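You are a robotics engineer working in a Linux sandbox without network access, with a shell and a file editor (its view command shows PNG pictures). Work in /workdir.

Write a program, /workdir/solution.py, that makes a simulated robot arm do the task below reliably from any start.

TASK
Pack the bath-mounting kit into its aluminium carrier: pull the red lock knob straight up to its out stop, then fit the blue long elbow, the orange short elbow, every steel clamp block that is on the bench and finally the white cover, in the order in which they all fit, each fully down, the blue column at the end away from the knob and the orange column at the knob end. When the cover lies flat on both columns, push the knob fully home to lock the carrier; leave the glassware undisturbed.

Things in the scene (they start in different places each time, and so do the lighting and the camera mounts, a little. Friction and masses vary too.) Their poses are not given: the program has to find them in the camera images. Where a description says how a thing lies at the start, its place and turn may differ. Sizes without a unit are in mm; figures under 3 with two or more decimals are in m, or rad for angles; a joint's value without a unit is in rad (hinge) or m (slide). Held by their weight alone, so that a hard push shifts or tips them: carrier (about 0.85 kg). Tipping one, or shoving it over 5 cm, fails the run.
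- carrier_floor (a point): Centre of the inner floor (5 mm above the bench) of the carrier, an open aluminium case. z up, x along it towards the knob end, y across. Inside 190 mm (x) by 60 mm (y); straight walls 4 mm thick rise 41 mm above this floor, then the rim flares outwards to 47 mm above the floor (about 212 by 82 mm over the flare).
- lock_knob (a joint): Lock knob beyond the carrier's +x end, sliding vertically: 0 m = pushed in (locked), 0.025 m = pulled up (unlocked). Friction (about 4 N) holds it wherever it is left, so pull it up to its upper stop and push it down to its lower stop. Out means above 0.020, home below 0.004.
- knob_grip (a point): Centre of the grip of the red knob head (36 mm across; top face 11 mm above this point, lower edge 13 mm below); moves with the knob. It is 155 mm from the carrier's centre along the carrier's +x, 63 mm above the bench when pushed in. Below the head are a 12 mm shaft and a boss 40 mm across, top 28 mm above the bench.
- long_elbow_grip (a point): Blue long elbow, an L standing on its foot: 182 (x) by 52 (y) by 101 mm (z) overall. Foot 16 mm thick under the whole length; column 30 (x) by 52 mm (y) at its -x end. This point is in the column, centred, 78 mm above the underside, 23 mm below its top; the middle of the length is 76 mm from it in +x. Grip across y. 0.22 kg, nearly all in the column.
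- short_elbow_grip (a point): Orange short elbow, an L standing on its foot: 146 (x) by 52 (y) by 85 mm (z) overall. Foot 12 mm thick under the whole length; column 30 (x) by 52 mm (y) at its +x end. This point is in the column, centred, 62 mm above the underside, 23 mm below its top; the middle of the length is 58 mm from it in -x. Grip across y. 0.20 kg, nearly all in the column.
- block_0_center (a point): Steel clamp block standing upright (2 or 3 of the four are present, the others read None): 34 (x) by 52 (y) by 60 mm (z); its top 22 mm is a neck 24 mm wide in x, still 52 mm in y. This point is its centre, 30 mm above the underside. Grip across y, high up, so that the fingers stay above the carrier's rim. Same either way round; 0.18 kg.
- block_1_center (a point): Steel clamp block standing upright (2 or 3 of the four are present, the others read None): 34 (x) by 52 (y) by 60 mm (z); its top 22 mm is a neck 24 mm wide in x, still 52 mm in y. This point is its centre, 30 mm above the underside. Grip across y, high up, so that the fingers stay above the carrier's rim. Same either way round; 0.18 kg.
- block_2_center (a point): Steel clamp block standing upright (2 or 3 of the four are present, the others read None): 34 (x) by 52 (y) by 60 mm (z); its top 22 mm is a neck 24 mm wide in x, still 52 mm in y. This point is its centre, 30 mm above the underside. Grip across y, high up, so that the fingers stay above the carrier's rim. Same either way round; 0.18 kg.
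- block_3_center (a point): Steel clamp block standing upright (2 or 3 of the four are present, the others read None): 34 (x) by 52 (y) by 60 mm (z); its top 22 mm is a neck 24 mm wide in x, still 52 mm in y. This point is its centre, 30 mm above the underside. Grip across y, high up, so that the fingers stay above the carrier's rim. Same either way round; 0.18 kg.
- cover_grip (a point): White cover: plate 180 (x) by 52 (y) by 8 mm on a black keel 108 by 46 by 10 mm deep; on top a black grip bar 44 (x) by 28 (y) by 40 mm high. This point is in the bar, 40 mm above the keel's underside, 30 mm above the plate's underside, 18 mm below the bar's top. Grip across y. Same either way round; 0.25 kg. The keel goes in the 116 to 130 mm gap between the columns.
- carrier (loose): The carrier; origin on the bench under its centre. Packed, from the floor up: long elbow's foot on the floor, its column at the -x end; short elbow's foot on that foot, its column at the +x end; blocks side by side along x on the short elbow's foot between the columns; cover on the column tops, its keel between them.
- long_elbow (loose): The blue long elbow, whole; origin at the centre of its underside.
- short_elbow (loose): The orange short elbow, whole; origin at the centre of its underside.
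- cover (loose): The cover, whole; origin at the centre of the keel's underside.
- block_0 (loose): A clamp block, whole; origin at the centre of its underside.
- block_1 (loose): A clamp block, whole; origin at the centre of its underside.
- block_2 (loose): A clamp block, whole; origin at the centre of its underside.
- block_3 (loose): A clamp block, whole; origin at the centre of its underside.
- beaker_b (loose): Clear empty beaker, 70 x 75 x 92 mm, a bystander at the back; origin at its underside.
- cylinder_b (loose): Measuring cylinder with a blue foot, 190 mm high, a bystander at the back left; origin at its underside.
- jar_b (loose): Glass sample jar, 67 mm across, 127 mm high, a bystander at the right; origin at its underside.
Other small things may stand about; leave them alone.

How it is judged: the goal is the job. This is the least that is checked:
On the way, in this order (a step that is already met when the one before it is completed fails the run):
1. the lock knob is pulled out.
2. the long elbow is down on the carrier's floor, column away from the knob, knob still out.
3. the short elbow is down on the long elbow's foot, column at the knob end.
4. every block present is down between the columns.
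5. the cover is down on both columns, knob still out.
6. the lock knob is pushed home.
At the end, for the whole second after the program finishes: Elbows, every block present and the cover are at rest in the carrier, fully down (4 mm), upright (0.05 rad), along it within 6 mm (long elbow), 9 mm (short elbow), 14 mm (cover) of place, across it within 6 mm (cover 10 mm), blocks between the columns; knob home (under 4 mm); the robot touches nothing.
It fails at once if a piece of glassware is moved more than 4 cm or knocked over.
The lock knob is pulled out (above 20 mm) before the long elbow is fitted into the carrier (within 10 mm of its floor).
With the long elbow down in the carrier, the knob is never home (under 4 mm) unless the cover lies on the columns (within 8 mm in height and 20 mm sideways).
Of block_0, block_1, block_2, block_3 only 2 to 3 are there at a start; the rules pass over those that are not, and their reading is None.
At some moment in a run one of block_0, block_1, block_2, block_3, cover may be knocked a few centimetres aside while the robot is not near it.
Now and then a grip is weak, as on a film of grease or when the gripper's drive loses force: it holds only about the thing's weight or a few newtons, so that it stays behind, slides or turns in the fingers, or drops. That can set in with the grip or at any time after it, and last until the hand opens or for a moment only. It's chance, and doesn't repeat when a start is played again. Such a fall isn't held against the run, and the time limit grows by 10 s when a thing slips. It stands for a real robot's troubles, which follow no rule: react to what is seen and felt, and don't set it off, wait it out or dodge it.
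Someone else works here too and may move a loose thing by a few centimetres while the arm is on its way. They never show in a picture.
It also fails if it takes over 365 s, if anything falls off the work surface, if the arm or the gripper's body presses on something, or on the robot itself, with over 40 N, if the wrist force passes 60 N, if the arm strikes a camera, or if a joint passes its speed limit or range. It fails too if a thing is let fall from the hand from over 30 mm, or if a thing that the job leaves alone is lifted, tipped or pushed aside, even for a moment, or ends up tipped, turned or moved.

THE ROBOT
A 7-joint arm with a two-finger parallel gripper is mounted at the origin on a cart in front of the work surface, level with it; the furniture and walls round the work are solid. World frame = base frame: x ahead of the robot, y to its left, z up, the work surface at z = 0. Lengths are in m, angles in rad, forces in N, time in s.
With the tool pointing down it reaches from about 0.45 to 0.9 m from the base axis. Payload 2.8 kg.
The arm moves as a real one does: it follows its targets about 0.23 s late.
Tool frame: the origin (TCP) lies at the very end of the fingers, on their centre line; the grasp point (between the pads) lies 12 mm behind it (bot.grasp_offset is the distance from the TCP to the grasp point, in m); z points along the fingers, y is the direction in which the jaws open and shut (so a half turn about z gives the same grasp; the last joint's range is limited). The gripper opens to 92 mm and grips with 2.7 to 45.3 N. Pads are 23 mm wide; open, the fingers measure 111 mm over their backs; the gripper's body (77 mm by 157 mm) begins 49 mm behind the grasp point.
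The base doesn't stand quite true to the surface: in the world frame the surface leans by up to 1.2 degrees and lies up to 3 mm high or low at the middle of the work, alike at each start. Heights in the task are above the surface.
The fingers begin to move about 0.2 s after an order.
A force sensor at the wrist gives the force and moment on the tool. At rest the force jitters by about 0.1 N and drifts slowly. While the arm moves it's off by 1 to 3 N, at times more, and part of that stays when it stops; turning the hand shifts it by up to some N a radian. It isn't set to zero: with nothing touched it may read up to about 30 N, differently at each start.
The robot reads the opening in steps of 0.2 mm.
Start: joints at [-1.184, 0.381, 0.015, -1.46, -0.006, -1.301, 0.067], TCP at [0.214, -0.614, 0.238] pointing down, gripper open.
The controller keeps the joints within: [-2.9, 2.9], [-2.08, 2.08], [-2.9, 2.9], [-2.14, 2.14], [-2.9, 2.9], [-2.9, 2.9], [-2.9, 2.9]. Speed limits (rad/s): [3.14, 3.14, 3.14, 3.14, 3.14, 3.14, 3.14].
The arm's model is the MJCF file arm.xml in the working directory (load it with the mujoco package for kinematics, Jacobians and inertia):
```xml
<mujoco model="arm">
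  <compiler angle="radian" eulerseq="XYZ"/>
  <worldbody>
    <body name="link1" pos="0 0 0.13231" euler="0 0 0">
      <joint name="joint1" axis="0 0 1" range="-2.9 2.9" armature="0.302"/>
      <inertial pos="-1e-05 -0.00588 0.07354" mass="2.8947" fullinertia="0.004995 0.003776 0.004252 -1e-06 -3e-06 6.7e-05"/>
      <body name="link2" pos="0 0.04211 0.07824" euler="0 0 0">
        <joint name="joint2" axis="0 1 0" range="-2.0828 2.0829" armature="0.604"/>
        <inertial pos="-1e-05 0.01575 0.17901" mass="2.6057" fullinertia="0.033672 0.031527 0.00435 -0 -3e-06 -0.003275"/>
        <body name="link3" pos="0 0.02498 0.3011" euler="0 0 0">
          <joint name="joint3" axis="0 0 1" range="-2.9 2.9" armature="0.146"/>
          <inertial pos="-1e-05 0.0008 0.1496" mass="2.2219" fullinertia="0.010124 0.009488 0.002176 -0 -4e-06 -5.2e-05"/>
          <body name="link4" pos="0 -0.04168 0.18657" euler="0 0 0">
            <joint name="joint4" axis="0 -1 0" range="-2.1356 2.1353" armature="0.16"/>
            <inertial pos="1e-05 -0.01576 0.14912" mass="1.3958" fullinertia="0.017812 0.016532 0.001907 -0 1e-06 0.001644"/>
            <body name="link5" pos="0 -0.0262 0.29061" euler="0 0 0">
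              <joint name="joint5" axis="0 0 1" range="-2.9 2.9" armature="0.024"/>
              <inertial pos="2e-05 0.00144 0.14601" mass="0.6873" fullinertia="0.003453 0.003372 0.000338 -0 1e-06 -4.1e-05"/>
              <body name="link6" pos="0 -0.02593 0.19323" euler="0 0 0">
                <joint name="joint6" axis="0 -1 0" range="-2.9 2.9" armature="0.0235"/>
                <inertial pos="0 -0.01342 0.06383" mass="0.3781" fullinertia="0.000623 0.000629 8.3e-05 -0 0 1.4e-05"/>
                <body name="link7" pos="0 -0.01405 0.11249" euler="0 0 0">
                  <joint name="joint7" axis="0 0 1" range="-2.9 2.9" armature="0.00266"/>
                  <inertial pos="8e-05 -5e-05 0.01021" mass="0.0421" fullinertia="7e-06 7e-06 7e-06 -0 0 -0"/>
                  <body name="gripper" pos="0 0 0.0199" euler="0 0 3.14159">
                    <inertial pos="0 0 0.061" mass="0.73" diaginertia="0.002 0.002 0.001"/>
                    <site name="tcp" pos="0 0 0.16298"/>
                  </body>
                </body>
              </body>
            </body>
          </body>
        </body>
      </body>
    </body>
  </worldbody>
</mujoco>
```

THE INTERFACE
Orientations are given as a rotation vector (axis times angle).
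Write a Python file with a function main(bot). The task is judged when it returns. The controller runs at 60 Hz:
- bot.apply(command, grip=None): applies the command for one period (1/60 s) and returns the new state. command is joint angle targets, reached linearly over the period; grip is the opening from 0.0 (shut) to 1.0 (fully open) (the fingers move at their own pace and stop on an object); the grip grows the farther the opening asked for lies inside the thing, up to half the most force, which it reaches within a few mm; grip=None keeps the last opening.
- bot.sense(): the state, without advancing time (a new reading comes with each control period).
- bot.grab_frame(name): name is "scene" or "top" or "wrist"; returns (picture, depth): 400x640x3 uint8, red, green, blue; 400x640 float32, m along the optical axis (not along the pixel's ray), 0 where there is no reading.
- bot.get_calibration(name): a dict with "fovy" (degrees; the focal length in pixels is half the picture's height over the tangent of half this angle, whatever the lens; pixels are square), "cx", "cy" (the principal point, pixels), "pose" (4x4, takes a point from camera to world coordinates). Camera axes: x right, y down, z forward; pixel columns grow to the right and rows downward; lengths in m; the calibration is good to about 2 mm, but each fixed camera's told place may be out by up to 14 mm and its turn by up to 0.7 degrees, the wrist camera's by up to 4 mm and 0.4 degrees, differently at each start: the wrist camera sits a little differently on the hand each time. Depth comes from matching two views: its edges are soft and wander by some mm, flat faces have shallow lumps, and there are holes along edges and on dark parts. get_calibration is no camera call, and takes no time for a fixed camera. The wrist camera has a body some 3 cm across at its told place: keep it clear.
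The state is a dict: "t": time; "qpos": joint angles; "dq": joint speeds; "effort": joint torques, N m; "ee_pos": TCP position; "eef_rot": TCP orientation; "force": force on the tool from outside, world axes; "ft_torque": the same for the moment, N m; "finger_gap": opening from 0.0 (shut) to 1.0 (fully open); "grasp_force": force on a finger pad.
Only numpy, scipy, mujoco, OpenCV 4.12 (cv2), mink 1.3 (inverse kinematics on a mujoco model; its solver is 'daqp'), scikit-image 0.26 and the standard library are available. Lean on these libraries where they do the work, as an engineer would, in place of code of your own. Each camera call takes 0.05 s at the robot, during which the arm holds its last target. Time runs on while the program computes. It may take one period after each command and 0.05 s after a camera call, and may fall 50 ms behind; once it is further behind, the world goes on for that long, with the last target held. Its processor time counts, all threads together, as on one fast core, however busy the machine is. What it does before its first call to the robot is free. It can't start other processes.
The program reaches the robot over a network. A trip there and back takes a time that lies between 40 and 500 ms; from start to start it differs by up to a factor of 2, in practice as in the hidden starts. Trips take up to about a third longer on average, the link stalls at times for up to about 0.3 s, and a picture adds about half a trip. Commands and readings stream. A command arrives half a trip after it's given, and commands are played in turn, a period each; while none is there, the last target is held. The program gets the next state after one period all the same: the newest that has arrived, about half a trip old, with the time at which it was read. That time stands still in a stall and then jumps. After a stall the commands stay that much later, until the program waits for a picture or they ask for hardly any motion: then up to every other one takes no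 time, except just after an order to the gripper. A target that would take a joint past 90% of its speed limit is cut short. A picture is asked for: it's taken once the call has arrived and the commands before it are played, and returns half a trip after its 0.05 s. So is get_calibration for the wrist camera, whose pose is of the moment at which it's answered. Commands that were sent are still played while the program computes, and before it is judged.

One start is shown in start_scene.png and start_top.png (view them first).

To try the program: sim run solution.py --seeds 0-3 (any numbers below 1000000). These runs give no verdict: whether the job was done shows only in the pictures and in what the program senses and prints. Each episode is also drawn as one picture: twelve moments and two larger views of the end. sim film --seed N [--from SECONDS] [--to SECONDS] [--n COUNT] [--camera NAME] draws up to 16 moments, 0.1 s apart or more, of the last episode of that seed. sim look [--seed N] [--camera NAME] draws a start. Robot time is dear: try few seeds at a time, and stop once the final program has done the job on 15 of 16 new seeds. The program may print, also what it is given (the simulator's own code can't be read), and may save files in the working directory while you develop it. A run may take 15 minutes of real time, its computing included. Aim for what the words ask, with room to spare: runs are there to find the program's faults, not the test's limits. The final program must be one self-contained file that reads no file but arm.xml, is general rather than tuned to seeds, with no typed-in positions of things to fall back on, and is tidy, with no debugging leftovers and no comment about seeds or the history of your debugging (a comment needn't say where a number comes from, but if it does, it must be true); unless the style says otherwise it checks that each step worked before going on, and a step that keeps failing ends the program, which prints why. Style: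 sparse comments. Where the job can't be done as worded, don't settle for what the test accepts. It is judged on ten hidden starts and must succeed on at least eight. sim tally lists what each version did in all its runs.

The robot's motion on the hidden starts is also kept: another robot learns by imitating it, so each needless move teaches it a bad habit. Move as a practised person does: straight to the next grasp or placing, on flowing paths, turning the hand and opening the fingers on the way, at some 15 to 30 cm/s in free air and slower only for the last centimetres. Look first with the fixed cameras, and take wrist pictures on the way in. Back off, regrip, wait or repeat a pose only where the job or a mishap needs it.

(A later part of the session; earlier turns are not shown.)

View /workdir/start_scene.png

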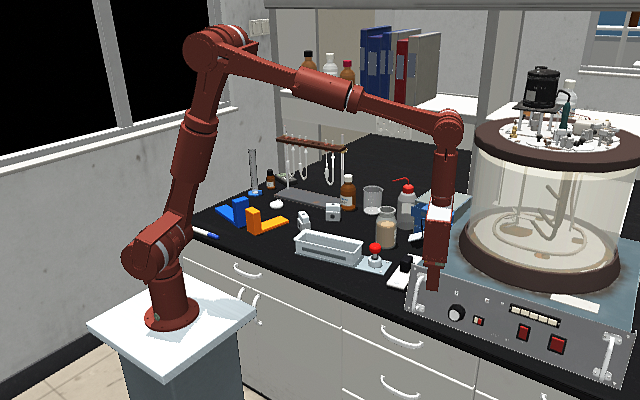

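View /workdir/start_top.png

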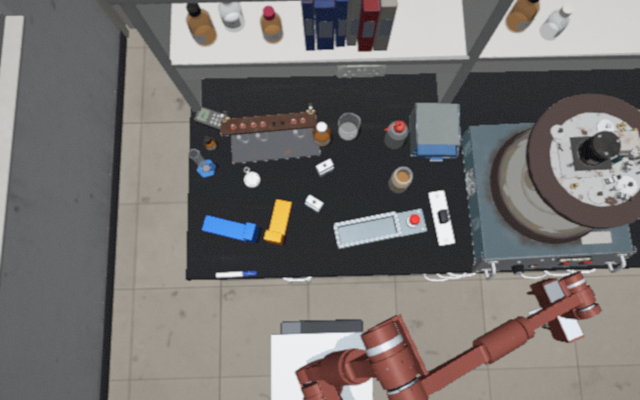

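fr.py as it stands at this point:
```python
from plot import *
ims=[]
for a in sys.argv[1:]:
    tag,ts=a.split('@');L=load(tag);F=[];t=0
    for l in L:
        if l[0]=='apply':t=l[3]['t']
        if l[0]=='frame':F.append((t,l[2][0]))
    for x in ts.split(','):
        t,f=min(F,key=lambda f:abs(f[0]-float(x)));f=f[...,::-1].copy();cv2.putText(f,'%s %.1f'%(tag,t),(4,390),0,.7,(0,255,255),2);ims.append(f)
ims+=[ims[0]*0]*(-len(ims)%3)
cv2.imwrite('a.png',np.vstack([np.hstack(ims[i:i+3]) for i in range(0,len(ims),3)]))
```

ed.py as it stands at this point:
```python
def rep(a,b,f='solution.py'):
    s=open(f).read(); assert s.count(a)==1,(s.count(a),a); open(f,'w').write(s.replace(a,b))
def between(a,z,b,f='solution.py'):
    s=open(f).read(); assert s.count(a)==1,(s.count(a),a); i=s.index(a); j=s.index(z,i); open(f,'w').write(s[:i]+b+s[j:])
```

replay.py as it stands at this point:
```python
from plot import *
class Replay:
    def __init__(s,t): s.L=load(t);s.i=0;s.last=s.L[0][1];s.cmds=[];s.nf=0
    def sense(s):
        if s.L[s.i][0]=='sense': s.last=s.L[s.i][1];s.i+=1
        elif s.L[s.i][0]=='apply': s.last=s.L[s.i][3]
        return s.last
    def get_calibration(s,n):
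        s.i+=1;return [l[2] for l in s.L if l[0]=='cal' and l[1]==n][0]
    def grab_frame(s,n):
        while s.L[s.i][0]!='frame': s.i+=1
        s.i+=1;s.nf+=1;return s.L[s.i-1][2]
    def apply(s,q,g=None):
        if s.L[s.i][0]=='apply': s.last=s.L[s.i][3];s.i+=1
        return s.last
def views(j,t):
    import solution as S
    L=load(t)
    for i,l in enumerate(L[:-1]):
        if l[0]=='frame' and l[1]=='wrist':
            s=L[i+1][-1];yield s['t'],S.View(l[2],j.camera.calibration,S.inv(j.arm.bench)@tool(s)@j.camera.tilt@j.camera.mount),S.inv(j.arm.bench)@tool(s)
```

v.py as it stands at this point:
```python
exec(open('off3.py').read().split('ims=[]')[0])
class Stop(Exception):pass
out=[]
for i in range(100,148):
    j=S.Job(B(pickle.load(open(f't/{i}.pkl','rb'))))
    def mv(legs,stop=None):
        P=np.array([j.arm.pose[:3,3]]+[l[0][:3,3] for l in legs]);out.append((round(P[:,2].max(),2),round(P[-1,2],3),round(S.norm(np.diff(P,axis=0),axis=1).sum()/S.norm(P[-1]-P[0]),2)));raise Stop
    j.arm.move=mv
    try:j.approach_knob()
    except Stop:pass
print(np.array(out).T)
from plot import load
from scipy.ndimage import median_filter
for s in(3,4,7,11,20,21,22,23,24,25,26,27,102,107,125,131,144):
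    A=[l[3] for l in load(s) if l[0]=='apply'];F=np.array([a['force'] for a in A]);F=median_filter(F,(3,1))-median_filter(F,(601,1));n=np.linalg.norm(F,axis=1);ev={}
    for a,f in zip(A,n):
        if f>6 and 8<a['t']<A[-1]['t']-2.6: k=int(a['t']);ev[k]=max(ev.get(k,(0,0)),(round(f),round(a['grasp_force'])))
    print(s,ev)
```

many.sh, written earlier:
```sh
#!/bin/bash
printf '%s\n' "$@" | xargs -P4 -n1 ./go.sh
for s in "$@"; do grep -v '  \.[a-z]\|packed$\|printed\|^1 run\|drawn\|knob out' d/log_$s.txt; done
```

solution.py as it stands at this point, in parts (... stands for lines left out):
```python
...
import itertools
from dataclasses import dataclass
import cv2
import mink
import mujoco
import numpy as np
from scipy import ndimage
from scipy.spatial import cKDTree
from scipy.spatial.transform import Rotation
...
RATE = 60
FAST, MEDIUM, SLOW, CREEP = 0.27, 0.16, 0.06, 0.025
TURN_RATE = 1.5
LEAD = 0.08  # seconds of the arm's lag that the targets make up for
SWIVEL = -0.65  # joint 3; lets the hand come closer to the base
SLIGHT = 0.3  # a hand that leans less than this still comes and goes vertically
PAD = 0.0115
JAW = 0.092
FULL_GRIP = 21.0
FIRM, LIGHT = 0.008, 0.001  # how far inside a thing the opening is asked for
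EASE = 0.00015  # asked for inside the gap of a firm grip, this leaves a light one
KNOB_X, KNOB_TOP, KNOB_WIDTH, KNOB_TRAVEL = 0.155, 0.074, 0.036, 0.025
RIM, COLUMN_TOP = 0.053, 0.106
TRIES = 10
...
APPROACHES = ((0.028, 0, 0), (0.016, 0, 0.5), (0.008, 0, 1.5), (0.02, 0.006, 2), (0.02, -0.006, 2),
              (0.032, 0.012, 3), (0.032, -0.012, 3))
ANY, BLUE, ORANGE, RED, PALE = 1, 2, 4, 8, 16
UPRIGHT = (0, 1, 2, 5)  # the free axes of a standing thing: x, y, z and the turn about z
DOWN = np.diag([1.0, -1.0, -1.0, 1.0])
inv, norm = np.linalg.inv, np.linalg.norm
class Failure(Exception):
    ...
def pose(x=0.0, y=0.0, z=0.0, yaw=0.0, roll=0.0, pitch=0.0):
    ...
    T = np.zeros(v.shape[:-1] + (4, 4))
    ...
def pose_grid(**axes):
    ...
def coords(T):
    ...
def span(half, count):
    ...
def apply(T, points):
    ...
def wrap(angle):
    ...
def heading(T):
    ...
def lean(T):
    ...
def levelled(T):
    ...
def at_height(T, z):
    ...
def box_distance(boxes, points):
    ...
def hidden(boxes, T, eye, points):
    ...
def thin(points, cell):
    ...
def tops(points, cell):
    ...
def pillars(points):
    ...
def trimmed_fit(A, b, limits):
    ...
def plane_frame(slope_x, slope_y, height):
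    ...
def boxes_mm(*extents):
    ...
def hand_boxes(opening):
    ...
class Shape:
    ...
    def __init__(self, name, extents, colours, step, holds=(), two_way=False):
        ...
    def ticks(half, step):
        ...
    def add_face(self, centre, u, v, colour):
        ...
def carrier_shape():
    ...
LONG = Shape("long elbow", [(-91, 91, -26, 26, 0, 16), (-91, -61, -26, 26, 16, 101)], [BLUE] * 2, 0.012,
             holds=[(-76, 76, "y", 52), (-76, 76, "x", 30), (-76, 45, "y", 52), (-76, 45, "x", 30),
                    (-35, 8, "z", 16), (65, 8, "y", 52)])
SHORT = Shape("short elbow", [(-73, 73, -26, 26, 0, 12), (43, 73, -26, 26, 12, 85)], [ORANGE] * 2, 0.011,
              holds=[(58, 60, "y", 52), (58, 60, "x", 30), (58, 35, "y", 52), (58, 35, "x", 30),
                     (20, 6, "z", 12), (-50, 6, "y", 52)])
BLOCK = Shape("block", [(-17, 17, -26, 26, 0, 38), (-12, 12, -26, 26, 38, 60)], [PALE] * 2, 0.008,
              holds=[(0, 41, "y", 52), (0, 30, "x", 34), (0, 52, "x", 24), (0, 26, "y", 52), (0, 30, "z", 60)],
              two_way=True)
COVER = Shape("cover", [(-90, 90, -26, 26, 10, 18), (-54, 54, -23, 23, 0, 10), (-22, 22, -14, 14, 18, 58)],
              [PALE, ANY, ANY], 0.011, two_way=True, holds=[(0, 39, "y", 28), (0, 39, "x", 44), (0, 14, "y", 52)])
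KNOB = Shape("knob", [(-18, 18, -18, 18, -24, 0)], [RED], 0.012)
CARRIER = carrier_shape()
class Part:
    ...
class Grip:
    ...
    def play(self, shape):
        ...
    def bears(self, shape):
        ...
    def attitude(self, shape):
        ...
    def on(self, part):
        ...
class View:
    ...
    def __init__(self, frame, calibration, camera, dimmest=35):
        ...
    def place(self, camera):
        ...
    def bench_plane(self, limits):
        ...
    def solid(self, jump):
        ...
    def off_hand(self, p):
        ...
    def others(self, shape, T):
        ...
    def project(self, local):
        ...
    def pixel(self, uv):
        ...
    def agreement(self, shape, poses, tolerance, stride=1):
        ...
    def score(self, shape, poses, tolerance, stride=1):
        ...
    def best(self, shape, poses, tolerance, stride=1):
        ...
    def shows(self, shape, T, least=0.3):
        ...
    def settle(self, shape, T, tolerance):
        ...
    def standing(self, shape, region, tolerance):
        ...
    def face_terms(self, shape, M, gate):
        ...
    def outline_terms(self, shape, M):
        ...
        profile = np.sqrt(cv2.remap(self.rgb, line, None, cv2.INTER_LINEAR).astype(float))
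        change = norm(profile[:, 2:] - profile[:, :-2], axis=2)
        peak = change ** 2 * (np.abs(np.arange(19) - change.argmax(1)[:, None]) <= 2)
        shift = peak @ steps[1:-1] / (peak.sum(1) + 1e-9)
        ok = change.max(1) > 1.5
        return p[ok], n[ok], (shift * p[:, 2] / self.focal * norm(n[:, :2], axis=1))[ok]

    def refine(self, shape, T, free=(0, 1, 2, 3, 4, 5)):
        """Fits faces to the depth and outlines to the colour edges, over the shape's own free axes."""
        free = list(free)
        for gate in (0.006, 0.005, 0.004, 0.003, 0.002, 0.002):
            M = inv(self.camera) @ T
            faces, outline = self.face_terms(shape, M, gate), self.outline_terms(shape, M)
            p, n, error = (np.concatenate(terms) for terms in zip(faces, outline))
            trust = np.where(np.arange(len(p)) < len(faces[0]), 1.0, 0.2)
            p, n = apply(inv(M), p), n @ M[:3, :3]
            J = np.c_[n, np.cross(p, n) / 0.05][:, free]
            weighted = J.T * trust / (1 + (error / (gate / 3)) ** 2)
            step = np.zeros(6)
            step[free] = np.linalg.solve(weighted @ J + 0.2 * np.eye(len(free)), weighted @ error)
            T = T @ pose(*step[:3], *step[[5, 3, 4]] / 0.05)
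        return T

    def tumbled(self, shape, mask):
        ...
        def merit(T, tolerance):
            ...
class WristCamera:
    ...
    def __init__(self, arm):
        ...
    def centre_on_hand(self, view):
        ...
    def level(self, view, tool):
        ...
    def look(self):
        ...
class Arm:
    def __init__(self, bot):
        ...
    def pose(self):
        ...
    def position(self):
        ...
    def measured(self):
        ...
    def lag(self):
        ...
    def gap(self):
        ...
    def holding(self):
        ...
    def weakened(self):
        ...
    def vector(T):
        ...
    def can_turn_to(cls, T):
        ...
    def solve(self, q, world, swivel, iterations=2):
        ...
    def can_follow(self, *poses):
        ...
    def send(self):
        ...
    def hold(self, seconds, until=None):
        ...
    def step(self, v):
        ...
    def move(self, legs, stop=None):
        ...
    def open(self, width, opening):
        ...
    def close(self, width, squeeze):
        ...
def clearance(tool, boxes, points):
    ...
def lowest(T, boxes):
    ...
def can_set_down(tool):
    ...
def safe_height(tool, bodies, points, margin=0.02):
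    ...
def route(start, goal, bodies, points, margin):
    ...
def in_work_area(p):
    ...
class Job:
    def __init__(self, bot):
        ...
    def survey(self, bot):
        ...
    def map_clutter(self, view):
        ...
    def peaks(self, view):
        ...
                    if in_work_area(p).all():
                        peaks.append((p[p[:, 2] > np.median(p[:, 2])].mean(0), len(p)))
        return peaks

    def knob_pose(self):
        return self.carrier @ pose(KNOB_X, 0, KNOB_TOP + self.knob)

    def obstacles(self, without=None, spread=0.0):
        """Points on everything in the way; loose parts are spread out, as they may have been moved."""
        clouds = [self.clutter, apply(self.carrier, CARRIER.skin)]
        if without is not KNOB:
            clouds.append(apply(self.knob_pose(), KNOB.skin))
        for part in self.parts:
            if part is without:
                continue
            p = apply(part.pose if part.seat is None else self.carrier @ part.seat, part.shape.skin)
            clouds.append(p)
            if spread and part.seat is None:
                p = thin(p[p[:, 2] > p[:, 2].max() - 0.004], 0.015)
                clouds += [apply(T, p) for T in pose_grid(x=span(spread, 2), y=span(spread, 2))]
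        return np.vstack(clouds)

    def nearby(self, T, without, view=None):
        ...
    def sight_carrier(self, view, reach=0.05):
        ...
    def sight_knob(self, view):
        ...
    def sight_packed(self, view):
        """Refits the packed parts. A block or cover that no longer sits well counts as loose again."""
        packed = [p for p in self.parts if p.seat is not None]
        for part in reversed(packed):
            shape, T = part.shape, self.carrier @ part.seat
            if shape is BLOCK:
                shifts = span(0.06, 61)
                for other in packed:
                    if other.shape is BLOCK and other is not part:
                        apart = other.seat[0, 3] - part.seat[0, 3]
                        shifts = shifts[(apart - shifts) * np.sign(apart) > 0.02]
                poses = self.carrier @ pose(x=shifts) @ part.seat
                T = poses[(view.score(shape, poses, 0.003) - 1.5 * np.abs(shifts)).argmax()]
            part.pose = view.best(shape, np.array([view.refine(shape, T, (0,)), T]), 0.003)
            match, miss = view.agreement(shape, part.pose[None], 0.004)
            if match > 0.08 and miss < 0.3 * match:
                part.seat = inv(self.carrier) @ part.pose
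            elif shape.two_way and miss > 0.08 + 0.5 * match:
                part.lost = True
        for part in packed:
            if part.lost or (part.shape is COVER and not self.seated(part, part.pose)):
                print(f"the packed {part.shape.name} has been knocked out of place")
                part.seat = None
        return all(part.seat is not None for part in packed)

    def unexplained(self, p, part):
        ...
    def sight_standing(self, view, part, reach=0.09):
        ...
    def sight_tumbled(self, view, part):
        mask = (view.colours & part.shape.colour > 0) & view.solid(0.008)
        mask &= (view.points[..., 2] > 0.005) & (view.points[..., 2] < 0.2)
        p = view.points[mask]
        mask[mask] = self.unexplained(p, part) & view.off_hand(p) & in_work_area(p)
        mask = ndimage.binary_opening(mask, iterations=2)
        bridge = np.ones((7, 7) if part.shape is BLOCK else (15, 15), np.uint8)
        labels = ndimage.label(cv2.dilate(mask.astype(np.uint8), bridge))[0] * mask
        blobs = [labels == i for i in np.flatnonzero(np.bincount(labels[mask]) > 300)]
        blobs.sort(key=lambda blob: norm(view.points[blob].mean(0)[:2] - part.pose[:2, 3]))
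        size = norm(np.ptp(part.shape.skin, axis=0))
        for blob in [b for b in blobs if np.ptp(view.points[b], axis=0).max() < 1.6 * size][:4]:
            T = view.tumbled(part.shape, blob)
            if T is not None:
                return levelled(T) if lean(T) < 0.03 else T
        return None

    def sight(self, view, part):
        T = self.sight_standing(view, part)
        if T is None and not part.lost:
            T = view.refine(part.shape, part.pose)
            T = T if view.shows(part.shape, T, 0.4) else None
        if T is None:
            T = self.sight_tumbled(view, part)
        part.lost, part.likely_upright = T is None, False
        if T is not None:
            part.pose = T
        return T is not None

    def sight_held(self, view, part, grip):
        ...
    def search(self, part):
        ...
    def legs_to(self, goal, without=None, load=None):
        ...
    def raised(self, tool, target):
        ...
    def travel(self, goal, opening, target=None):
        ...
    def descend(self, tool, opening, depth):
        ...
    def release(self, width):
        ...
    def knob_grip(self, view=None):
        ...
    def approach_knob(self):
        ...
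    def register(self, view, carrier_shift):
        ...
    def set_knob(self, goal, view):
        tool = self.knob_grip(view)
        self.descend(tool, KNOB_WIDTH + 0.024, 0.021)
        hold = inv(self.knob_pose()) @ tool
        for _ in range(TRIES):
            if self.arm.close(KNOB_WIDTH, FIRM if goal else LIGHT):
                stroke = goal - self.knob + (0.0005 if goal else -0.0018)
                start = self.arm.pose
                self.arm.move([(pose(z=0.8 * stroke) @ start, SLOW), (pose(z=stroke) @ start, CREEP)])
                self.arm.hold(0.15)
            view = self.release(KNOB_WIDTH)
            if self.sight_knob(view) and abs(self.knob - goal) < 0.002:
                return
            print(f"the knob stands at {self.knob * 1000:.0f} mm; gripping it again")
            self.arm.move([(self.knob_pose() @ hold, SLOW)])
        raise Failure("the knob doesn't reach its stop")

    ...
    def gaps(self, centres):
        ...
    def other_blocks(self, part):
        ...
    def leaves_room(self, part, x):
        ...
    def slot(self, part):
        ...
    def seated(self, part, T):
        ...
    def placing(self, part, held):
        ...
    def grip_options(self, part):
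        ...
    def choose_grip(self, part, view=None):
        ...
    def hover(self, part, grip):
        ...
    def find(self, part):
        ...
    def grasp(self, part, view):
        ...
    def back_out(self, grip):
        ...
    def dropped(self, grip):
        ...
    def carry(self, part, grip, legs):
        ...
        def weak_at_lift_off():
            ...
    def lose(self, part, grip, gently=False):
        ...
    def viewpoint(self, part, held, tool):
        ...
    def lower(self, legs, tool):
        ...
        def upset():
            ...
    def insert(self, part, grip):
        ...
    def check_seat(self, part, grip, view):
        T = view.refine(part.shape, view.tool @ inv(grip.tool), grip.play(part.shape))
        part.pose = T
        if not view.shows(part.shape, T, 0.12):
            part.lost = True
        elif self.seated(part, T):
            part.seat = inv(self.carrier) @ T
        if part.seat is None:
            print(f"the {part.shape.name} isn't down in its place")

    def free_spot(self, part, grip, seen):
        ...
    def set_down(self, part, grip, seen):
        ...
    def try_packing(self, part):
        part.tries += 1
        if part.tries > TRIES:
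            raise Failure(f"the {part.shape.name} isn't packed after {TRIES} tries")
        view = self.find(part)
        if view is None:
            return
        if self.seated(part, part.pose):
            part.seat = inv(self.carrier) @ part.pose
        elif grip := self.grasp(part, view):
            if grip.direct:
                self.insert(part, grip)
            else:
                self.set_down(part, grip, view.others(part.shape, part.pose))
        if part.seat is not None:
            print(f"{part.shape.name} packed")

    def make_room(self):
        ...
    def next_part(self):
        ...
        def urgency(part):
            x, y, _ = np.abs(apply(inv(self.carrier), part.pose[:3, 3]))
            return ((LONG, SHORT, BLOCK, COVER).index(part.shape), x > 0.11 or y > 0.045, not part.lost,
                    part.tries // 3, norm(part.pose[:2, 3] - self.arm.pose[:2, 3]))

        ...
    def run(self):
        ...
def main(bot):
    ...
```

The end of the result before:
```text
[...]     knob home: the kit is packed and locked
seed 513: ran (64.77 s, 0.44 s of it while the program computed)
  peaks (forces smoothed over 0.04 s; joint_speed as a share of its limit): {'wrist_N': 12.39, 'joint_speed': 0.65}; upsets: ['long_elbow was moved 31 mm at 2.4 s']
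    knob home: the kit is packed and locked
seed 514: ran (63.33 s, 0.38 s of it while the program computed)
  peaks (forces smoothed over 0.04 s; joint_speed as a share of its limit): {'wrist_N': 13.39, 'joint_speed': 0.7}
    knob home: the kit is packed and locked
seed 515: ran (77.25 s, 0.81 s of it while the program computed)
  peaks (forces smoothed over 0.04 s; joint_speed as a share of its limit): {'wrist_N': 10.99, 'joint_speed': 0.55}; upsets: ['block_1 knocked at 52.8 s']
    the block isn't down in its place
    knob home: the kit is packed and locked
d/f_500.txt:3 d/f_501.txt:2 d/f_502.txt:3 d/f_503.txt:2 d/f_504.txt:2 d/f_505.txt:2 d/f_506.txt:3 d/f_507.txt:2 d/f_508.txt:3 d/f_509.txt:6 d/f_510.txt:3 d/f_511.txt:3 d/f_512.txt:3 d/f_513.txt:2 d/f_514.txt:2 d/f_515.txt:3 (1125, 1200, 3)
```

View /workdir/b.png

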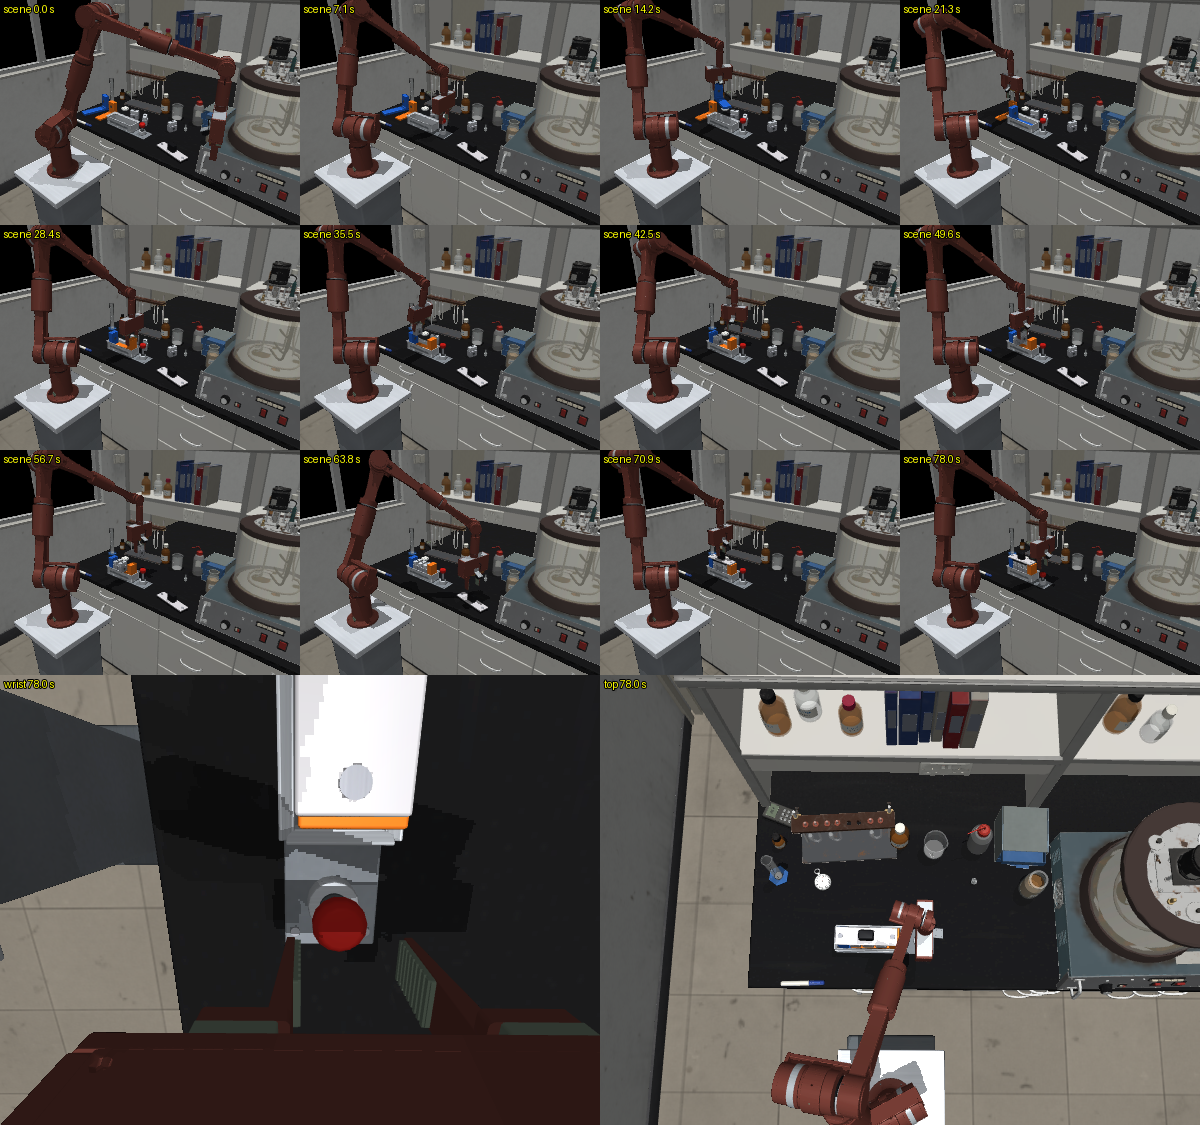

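```bash
cd /workdir; cp solution.py d/v1.py; ./many.sh 501 509 515 >/dev/null; sed -n '/ 4[5-9]\.[0-9] /,$p' d/log_501.txt | head -16; sed -n '/short elbow packed/,$p' d/log_509.txt | head -60; grep 'seat\|\.packed\|isn' d/log_515.txt; python fr.py 501@0,48,50,53,56,70
```

View /workdir/a.png

```text
     19.8 GRIP short elbow [ 58.    0.   48.5 180.    0.    0. ] 0.084 0.012 True
     23.8   .carrier True [423.9  15.3   0.2 -89.1] 0.25/0.00
     23.8   .packed True [-0.6  0. ] 0.47/0.07
     23.8   .held [-1.2 -1.8  0.1  1.5  0.3  0.1] 0.98/0.02
     27.2   .seat short elbow [17.5 -0.5 20.8  0.2  0.2  0. ] 0.99/0.01
     27.2 short elbow packed
     29.3   .sight block True [638.   15.9  -0.4  58.9   0.    0. ] 0.83/0.06
     31.2   .grip block [ 0.   0.  29.5 -0.   0.   0. ] 0.08 0 True
     33.1   .carrier True [423.5  15.2  -0.3 -88.8] 0.34/0.00
     33.1   .packed True [-1.  0.] 0.21/0.05 [17.3 -0.5] 0.40/0.00
     33.1   .held [-0.4  0.   0.1 -0.   0.   0.2] 0.85/0.04
     36.1   .seat block [ -27.3    0.    33.1 -180.     0.    -0. ] 0.75/0.01
     36.1 block packed
     38.3   .sight block True [ 651.5 -109.8   -0.1   22.7    0.     0. ] 0.87/0.01
     40.2   .grip block [ 0.   0.  29.5 -0.   0.   0. ] 0.08 0 True
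     42.3   .carrier True [423.5  14.7   0.1 -89. ] 0.35/0.00
     30.1 short elbow packed
     32.1   .sight block True [515.1 -22.3  -0.  116.1   0.    0. ] 0.90/0.02
     34.3 GRIP block [ -0.6   0.   43.4 180.    0.   15. ] 0.08 0 True
     36.0   .carrier True [416.3 -88.   -0.1 -87.4] 0.39/0.00
     36.0   .packed True [0.3 1.8] 0.07/0.02 [17.3  0.2] 0.82/0.06
     36.0   .held [ 0.3 -0.   0.2  0.   0.   0.2] 0.86/0.08
     39.4   .seat block [-39.4   0.3  33.5 179.8   0.   -0.1] 0.87/0.06
     39.4 block packed
     41.5   .sight block True [689.1  -6.3  -0.1 127.1   0.    0. ] 0.82/0.01
     44.2   .sight block True [688.6  -6.   -0.  127.    0.    0. ] 0.76/0.04
     46.5 GRIP block [ -3.    0.   29.9 180.    0.  -15. ] 0.084 0.012 True
     49.5   .carrier True [415.3 -87.9   0.  -87.5] 0.31/0.00
     49.5   .packed True [0.1 1.8] 0.05/0.00 [17.2  0.2] 0.76/0.01 [-39.4   0.3] 0.64/0.04
     49.5   .held [-0.4  0.   0.6 -0.   0.  -0.2] 0.82/0.02
     53.2   .seat block [  -0.7   -0.2   33.2 -180.     0.    -1. ] 0.84/0.02
     53.2 block packed
     55.5   .sight block True [648.7 -99.4  -0.1  26.4   0.    0. ] 0.87/0.01
     57.6   .grip block [  0.    0.   29.5 180.    0.    0. ] 0.08 0 True
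     59.6   .carrier True [416.3 -87.7  -0.1 -87.5] 0.28/0.00
     59.6   .packed True [0.3 1.8] 0.10/0.00 [17.9  0.2] 0.59/0.00 [-39.    0.3] 0.72/0.03 [-1.5 -0.2] 0.77/0.11
     59.6   .held [-0.1 -0.   0.1 -0.   0.  -0.3] 0.83/0.03
     63.5   .seat block [  38.5    0.3   33.5 -179.9   -0.     0.5] 0.43/0.02
     63.5 block packed
     66.2   .sight cover True [499.4 248.1  -0.1 136.5   0.    0. ] 0.84/0.04
     68.4   .grip cover [  0.    0.   27.5 180.    0.    0. ] 0.056 0 True
     71.0   .carrier True [416.5 -89.6  -0.4 -86.8] 0.23/0.00
     71.0   .packed True [0.3 1.8] 0.04/0.00 [17.9  0.2] 0.12/0.03 [-39.    0.3] 0.34/0.01 [-1.1 -0.2] 0.37/0.04 [38.7  0.3] 0.40/0.02
     71.0   .held [ 1.2  0.   0.2 -0.   0.   0.1] 0.54/0.05
     73.3   .seat cover [  0.7   0.1  96.2 179.9   0.    0.3] 0.57/0.03
     73.3 cover packed
     75.2   .carrier True [417.8 -88.3  -0.2 -87.2] 0.23/0.00
     75.2   .knob True 25.1
     75.2   .packed True [0.3 1.8] 0.00/0.00 [17.6  0.2] 0.23/0.01 [0.7 0.1] 0.11/0.00 [-39.    0.3] 0.00/0.00 [-1.1 -0.2] 0.00/0.00 [38.7  0.3] 0.00/0.00
     79.0   .knob True 0.4
     79.8 knob home: the kit is packed and locked
seed 509 drawn, picture: /workdir/pics/film_119_509.png
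1 run
     14.9   .packed True
     17.6   .seat long elbow [-1.1  0.5  5.8  0.1  0.   0.1] 0.84/0.01
     24.5   .packed True [-1.1  0.5] 0.34/0.05
     28.1   .seat short elbow [17.   0.2 21.1  0.2  0.1  0. ] 0.99/0.01
     34.0   .packed True [-0.3  0.5] 0.31/0.01 [17.   0.2] 0.15/0.03
     37.0   .seat block [ -41.2    0.6   33.6 -179.9   -0.    -1.3] 0.22/0.00
     44.0   .packed True [-0.4  0.5] 0.07/0.00 [16.9  0.2] 0.71/0.03 [-41.2   0.6] 0.78/0.02
     47.6   .seat block [  -2.1    0.1   33.8 -180.     0.     0. ] 0.87/0.04
     55.9   .packed True [-1.9  0.5] 0.24/0.00 [16.9  0.2] 0.20/0.02 [-4.1  0.1] 0.84/0.03 [-47.2   0.6] 0.70/0.14
     59.1   .seat block [  36.5    0.5   33.7 -180.    -0.1   -0.1] 0.72/0.00
     65.8   .packed True [0.1 0.5] 0.18/0.01 [16.9  0.2] 0.08/0.04 [-4.1  0.1] 0.41/0.08 [-45.2   0.6] 0.45/0.00 [36.5  0.5] 0.37/0.05
     67.9   .seat cover [ -0.4   0.   95.2 180.   -0.   -0.1] 0.55/0.00
     69.7   .packed True [0.1 0.5] 0.00/0.00 [17.   0.2] 0.00/0.00 [-0.4  0. ] 0.29/0.00 [-4.1  0.1] 0.00/0.00 [-45.2   0.6] 0.00/0.00 [36.5  0.5] 0.00/0.00
```

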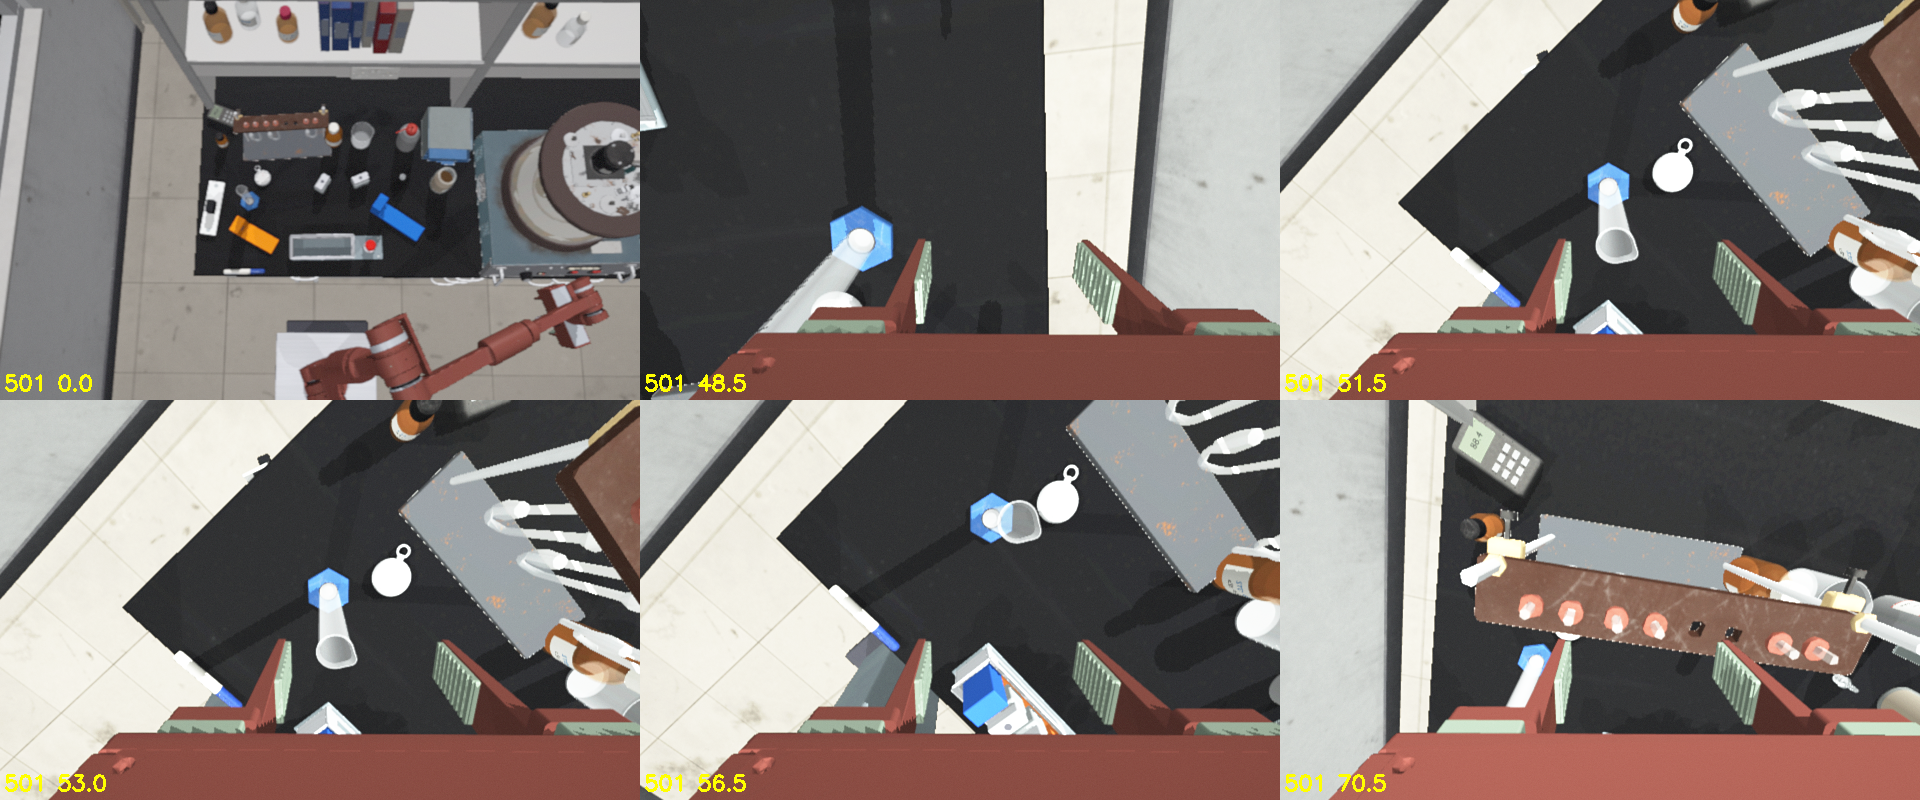

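```bash
cd /workdir; cp $(sim film --seed 501 --from 12.0 --to 13.0 --n 6 --camera top | awk '{print $2}') b.png; python - <<'E'
from ed import *
rep('''free=(0, 1, 2, 3, 4, 5)):
        """Fits faces to the depth and outlines to the colour edges, over the shape's own free axes."""
        free = list(free)
''','''free=(0, 1, 2, 3, 4, 5), prior=0.0):
        """Fits faces to the depth and outlines to the colour edges; T itself counts as `prior` points."""
        free, moved = list(free), np.zeros(6)
''')
rep('''            step[free] = np.linalg.solve(weighted @ J + 0.2 * np.eye(len(free)), weighted @ error)
''','''            step[free] = np.linalg.solve(weighted @ J + (0.2 + prior) * np.eye(len(free)),
                                         weighted @ error - prior * moved[free])
            moved += step
''')
rep("view.refine(shape, T, (0,)), T]","view.refine(shape, T, (0,), prior=2), T]")
rep("view.tool @ inv(grip.tool), grip.play(part.shape))","view.tool @ inv(grip.tool), grip.play(part.shape), prior=2)")
rep("if self.sight_knob(view) and abs(self.knob - goal) < 0.002:","if self.sight_knob(view) and (goal - self.knob if goal else self.knob) < 0.002:")
rep('''        if view is None:
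            return
        if self.seated''','''        if view is None:
            return
        if self.in_carrier(part) and self.sight_carrier(view):
            self.sight_packed(view)
        if self.seated''')
rep('''            x, y, _ = np.abs(apply(inv(self.carrier), part.pose[:3, 3]))
            return ((LONG, SHORT, BLOCK, COVER).index(part.shape), x > 0.11 or y > 0.045,''','''            return ((LONG, SHORT, BLOCK, COVER).index(part.shape), not self.in_carrier(part),''')
rep("    def obstacles(self",'''    def in_carrier(self, part):
        x, y, _ = np.abs(apply(inv(self.carrier), part.pose[:3, 3]))
        return x < 0.11 and y < 0.045

    def obstacles(self''')
rep('''        mask[mask] = self.unexplained(p, part) & view.off_hand(p) & in_work_area(p)
''','''        distance, nearest = cKDTree(self.clutter[:, :2]).query(p[:, :2])
        new = (distance > 0.006) | (p[:, 2] > self.clutter[nearest, 2] + 0.008)
        mask[mask] = new & self.unexplained(p, part) & view.off_hand(p) & in_work_area(p)
''')
rep("            if T is not None:\n                return levelled","            if T is not None and in_work_area(T[None, :3, 3])[0]:\n                return levelled")
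E
cat > v.py <<'E'
from replay import *
import solution as S
for tag,sh,lo,hi in(('501',S.COVER,48,75),('12_drop',S.BLOCK,63.9,67),('13_drop',S.LONG,14,16),('14_drop',S.BLOCK,84.3,88)):
    j=S.Job(Replay(tag));j.approach_knob();p=[p for p in j.parts if p.shape is sh][0]
    for t,v,T in views(j,tag):
        if lo<t<hi:
            v.tool=T;p.pose=S.pose(*T[:3,3]);r=j.sight_tumbled(v,p);print(tag,round(t,1),None if r is None else (r[:3,3],r[:3,2]))
E
python v.py; awk 'length>120' solution.py
```

View /workdir/b.png

```text
501 48.7 None
501 51.7 None
501 53.2 None
501 54.9 None
501 56.7 None
501 59.1 None
501 61.3 None
501 62.7 None
501 64.1 None
501 65.5 None
501 66.9 None
501 68.3 None
501 69.4 None
501 70.7 None
501 72.0 None
501 73.4 None
12_drop 64.6 (array([ 0.4611, -0.0548,  0.0327]), array([0., 0., 1.]))
12_drop 66.6 (array([ 0.6279, -0.17  ,  0.0169]), array([-0.9564, -0.2922,  0.0029]))
13_drop 15.2 (array([0.5151, 0.0333, 0.0923]), array([-0.2115,  0.9774,  0.0036]))
14_drop 85.1 (array([ 0.408 , -0.1474,  0.0171]), array([-0.9169, -0.3992,  0.0006]))
14_drop 87.4 (array([ 0.4086, -0.1481,  0.0171]), array([-0.9159, -0.4014,  0.0003]))
```

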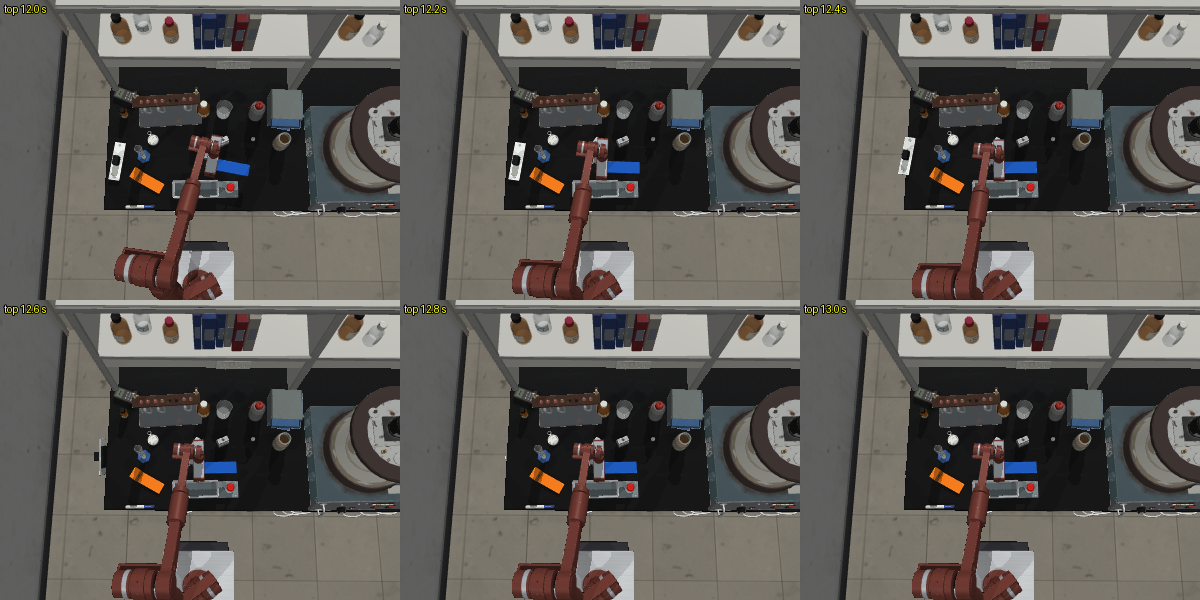

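```bash
cd /workdir; seq 700 715 | xargs -P4 -I{} sh -c 'sim run solution.py --seeds {} > d/f_{}.txt 2>&1'; cat d/f_7*.txt | grep -v 'packed$\|printed\|^1 run\|knob out\|drawn'; grep -c 'block packed' d/f_7*.txt | tr '\n' ' '; python - <<'E'
import cv2,glob,numpy as np
o=[]
for s in range(700,716):
    im=cv2.imread(glob.glob(f'pics/film_*_{s}.png')[0]);a=np.hstack([cv2.resize(im[675:1025,200:480],(200,250)),cv2.resize(im[780:1020,730:1090],(375,250))]);cv2.putText(a,str(s),(205,18),0,.6,(0,255,255),2);o.append(a)
o+=[o[0]*0]*2
cv2.imwrite('a.png',np.vstack([np.hstack(o[i:i+3]) for i in range(0,18,3)]))
E
```

View /workdir/a.png

```text
seed 700: ran (111.92 s, 1.59 s of it while the program computed)
  peaks (forces smoothed over 0.04 s; joint_speed as a share of its limit): {'wrist_N': 17.86, 'joint_speed': 0.57}; upsets: ['long_elbow was moved 31 mm at 8.8 s', 'cover knocked at 45.3 s']
    knob home: the kit is packed and locked
seed 701: ran (67.54 s, 0.42 s of it while the program computed)
  peaks (forces smoothed over 0.04 s; joint_speed as a share of its limit): {'wrist_N': 13.96, 'joint_speed': 0.45}; upsets: ['long_elbow was moved 23 mm at 1.8 s', 'cover knocked at 26.6 s']
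    knob home: the kit is packed and locked
seed 702: ran (66.6 s, 0.44 s of it while the program computed)
  peaks (forces smoothed over 0.04 s; joint_speed as a share of its limit): {'wrist_N': 10.7, 'joint_speed': 0.53}
    knob home: the kit is packed and locked
seed 703: ran (75.31 s, 0.57 s of it while the program computed)
  peaks (forces smoothed over 0.04 s; joint_speed as a share of its limit): {'wrist_N': 17.44, 'joint_speed': 0.51}
    the grip on the block feels weak; gripping it again
    knob home: the kit is packed and locked
seed 704: ran (92.21 s, 0.72 s of it while the program computed)
  peaks (forces smoothed over 0.04 s; joint_speed as a share of its limit): {'wrist_N': 18.34, 'joint_speed': 0.63}; upsets: ['long_elbow was moved 15 mm at 9.4 s', 'block_2 knocked at 26.9 s']
    the packed block has been knocked out of place
    setting the cover down for a fresh grip
    knob home: the kit is packed and locked
seed 705: ran (1.65 s, 0.06 s of it while the program computed)
  peaks (forces smoothed over 0.04 s; joint_speed as a share of its limit): {'wrist_N': 0.14, 'joint_speed': 0.0}
    stopped: the top camera shows too few of: block
seed 706: ran (72.78 s, 0.46 s of it while the program computed)
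  peaks (forces smoothed over 0.04 s; joint_speed as a share of its limit): {'wrist_N': 16.43, 'joint_speed': 0.64}; upsets: ['cover knocked at 24.2 s']
    knob home: the kit is packed and locked
seed 707: ran (79.75 s, 0.41 s of it while the program computed)
  peaks (forces smoothed over 0.04 s; joint_speed as a share of its limit): {'wrist_N': 15.03, 'joint_speed': 0.52}; upsets: ['cover knocked at 30.4 s']
    knob home: the kit is packed and locked
seed 708: ran (65.83 s, 0.28 s of it while the program computed)
  peaks (forces smoothed over 0.04 s; joint_speed as a share of its limit): {'wrist_N': 12.8, 'joint_speed': 0.49}; upsets: ['block_0 knocked at 37.6 s']
    knob home: the kit is packed and locked
seed 709: ran (84.13 s, 0.57 s of it while the program computed)
  peaks (forces smoothed over 0.04 s; joint_speed as a share of its limit): {'wrist_N': 15.18, 'joint_speed': 0.63}; upsets: ['long_elbow was moved 29 mm at 9.0 s', 'cover knocked at 57.0 s']
    the grip on the short elbow feels weak; gripping it again
    knob home: the kit is packed and locked
seed 710: ran (74.55 s, 0.75 s of it while the program computed)
  peaks (forces smoothed over 0.04 s; joint_speed as a share of its limit): {'wrist_N': 11.34, 'joint_speed': 0.63}
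    knob home: the kit is packed and locked
seed 711: ran (81.23 s, 0.31 s of it while the program computed)
  peaks (forces smoothed over 0.04 s; joint_speed as a share of its limit): {'wrist_N': 11.19, 'joint_speed': 0.55}; upsets: ['long_elbow was moved 17 mm at 1.6 s']
    knob home: the kit is packed and locked
seed 712: ran (64.82 s, 0.23 s of it while the program computed)
  peaks (forces smoothed over 0.04 s; joint_speed as a share of its limit): {'wrist_N': 17.48, 'joint_speed': 0.53}; upsets: ['long_elbow was moved 18 mm at 8.4 s']
    knob home: the kit is packed and locked
seed 713: ran (79.39 s, 0.52 s of it while the program computed)
  peaks (forces smoothed over 0.04 s; joint_speed as a share of its limit): {'wrist_N': 10.28, 'joint_speed': 0.46}; upsets: ['long_elbow was moved 25 mm at 9.2 s']
    knob home: the kit is packed and locked
seed 714: ran (90.47 s, 0.89 s of it while the program computed)
  peaks (forces smoothed over 0.04 s; joint_speed as a share of its limit): {'wrist_N': 8.58, 'joint_speed': 0.51}
    setting the short elbow down for a fresh grip
    knob home: the kit is packed and locked
seed 715: ran (68.98 s, 0.44 s of it while the program computed)
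  peaks (forces smoothed over 0.04 s; joint_speed as a share of its limit): {'wrist_N': 17.76, 'joint_speed': 0.68}; upsets: ['long_elbow was moved 33 mm at 2.4 s']
    the grip on the block feels weak; gripping it again
    the cover slipped out of the hand
    knob home: the kit is packed and locked
d/f_700.txt:3 d/f_701.txt:2 d/f_702.txt:2 d/f_703.txt:3 d/f_704.txt:4 d/f_705.txt:0 d/f_706.txt:3 d/f_707.txt:3 d/f_708.txt:2 d/f_709.txt:3 d/f_710.txt:2 d/f_711.txt:3 d/f_712.txt:2 d/f_713.txt:3 d/f_714.txt:3 d/f_715.txt:2 
Traceback (most recent call last):
  File "<stdin>", line 4, in <module>
IndexError: list index out of range
```

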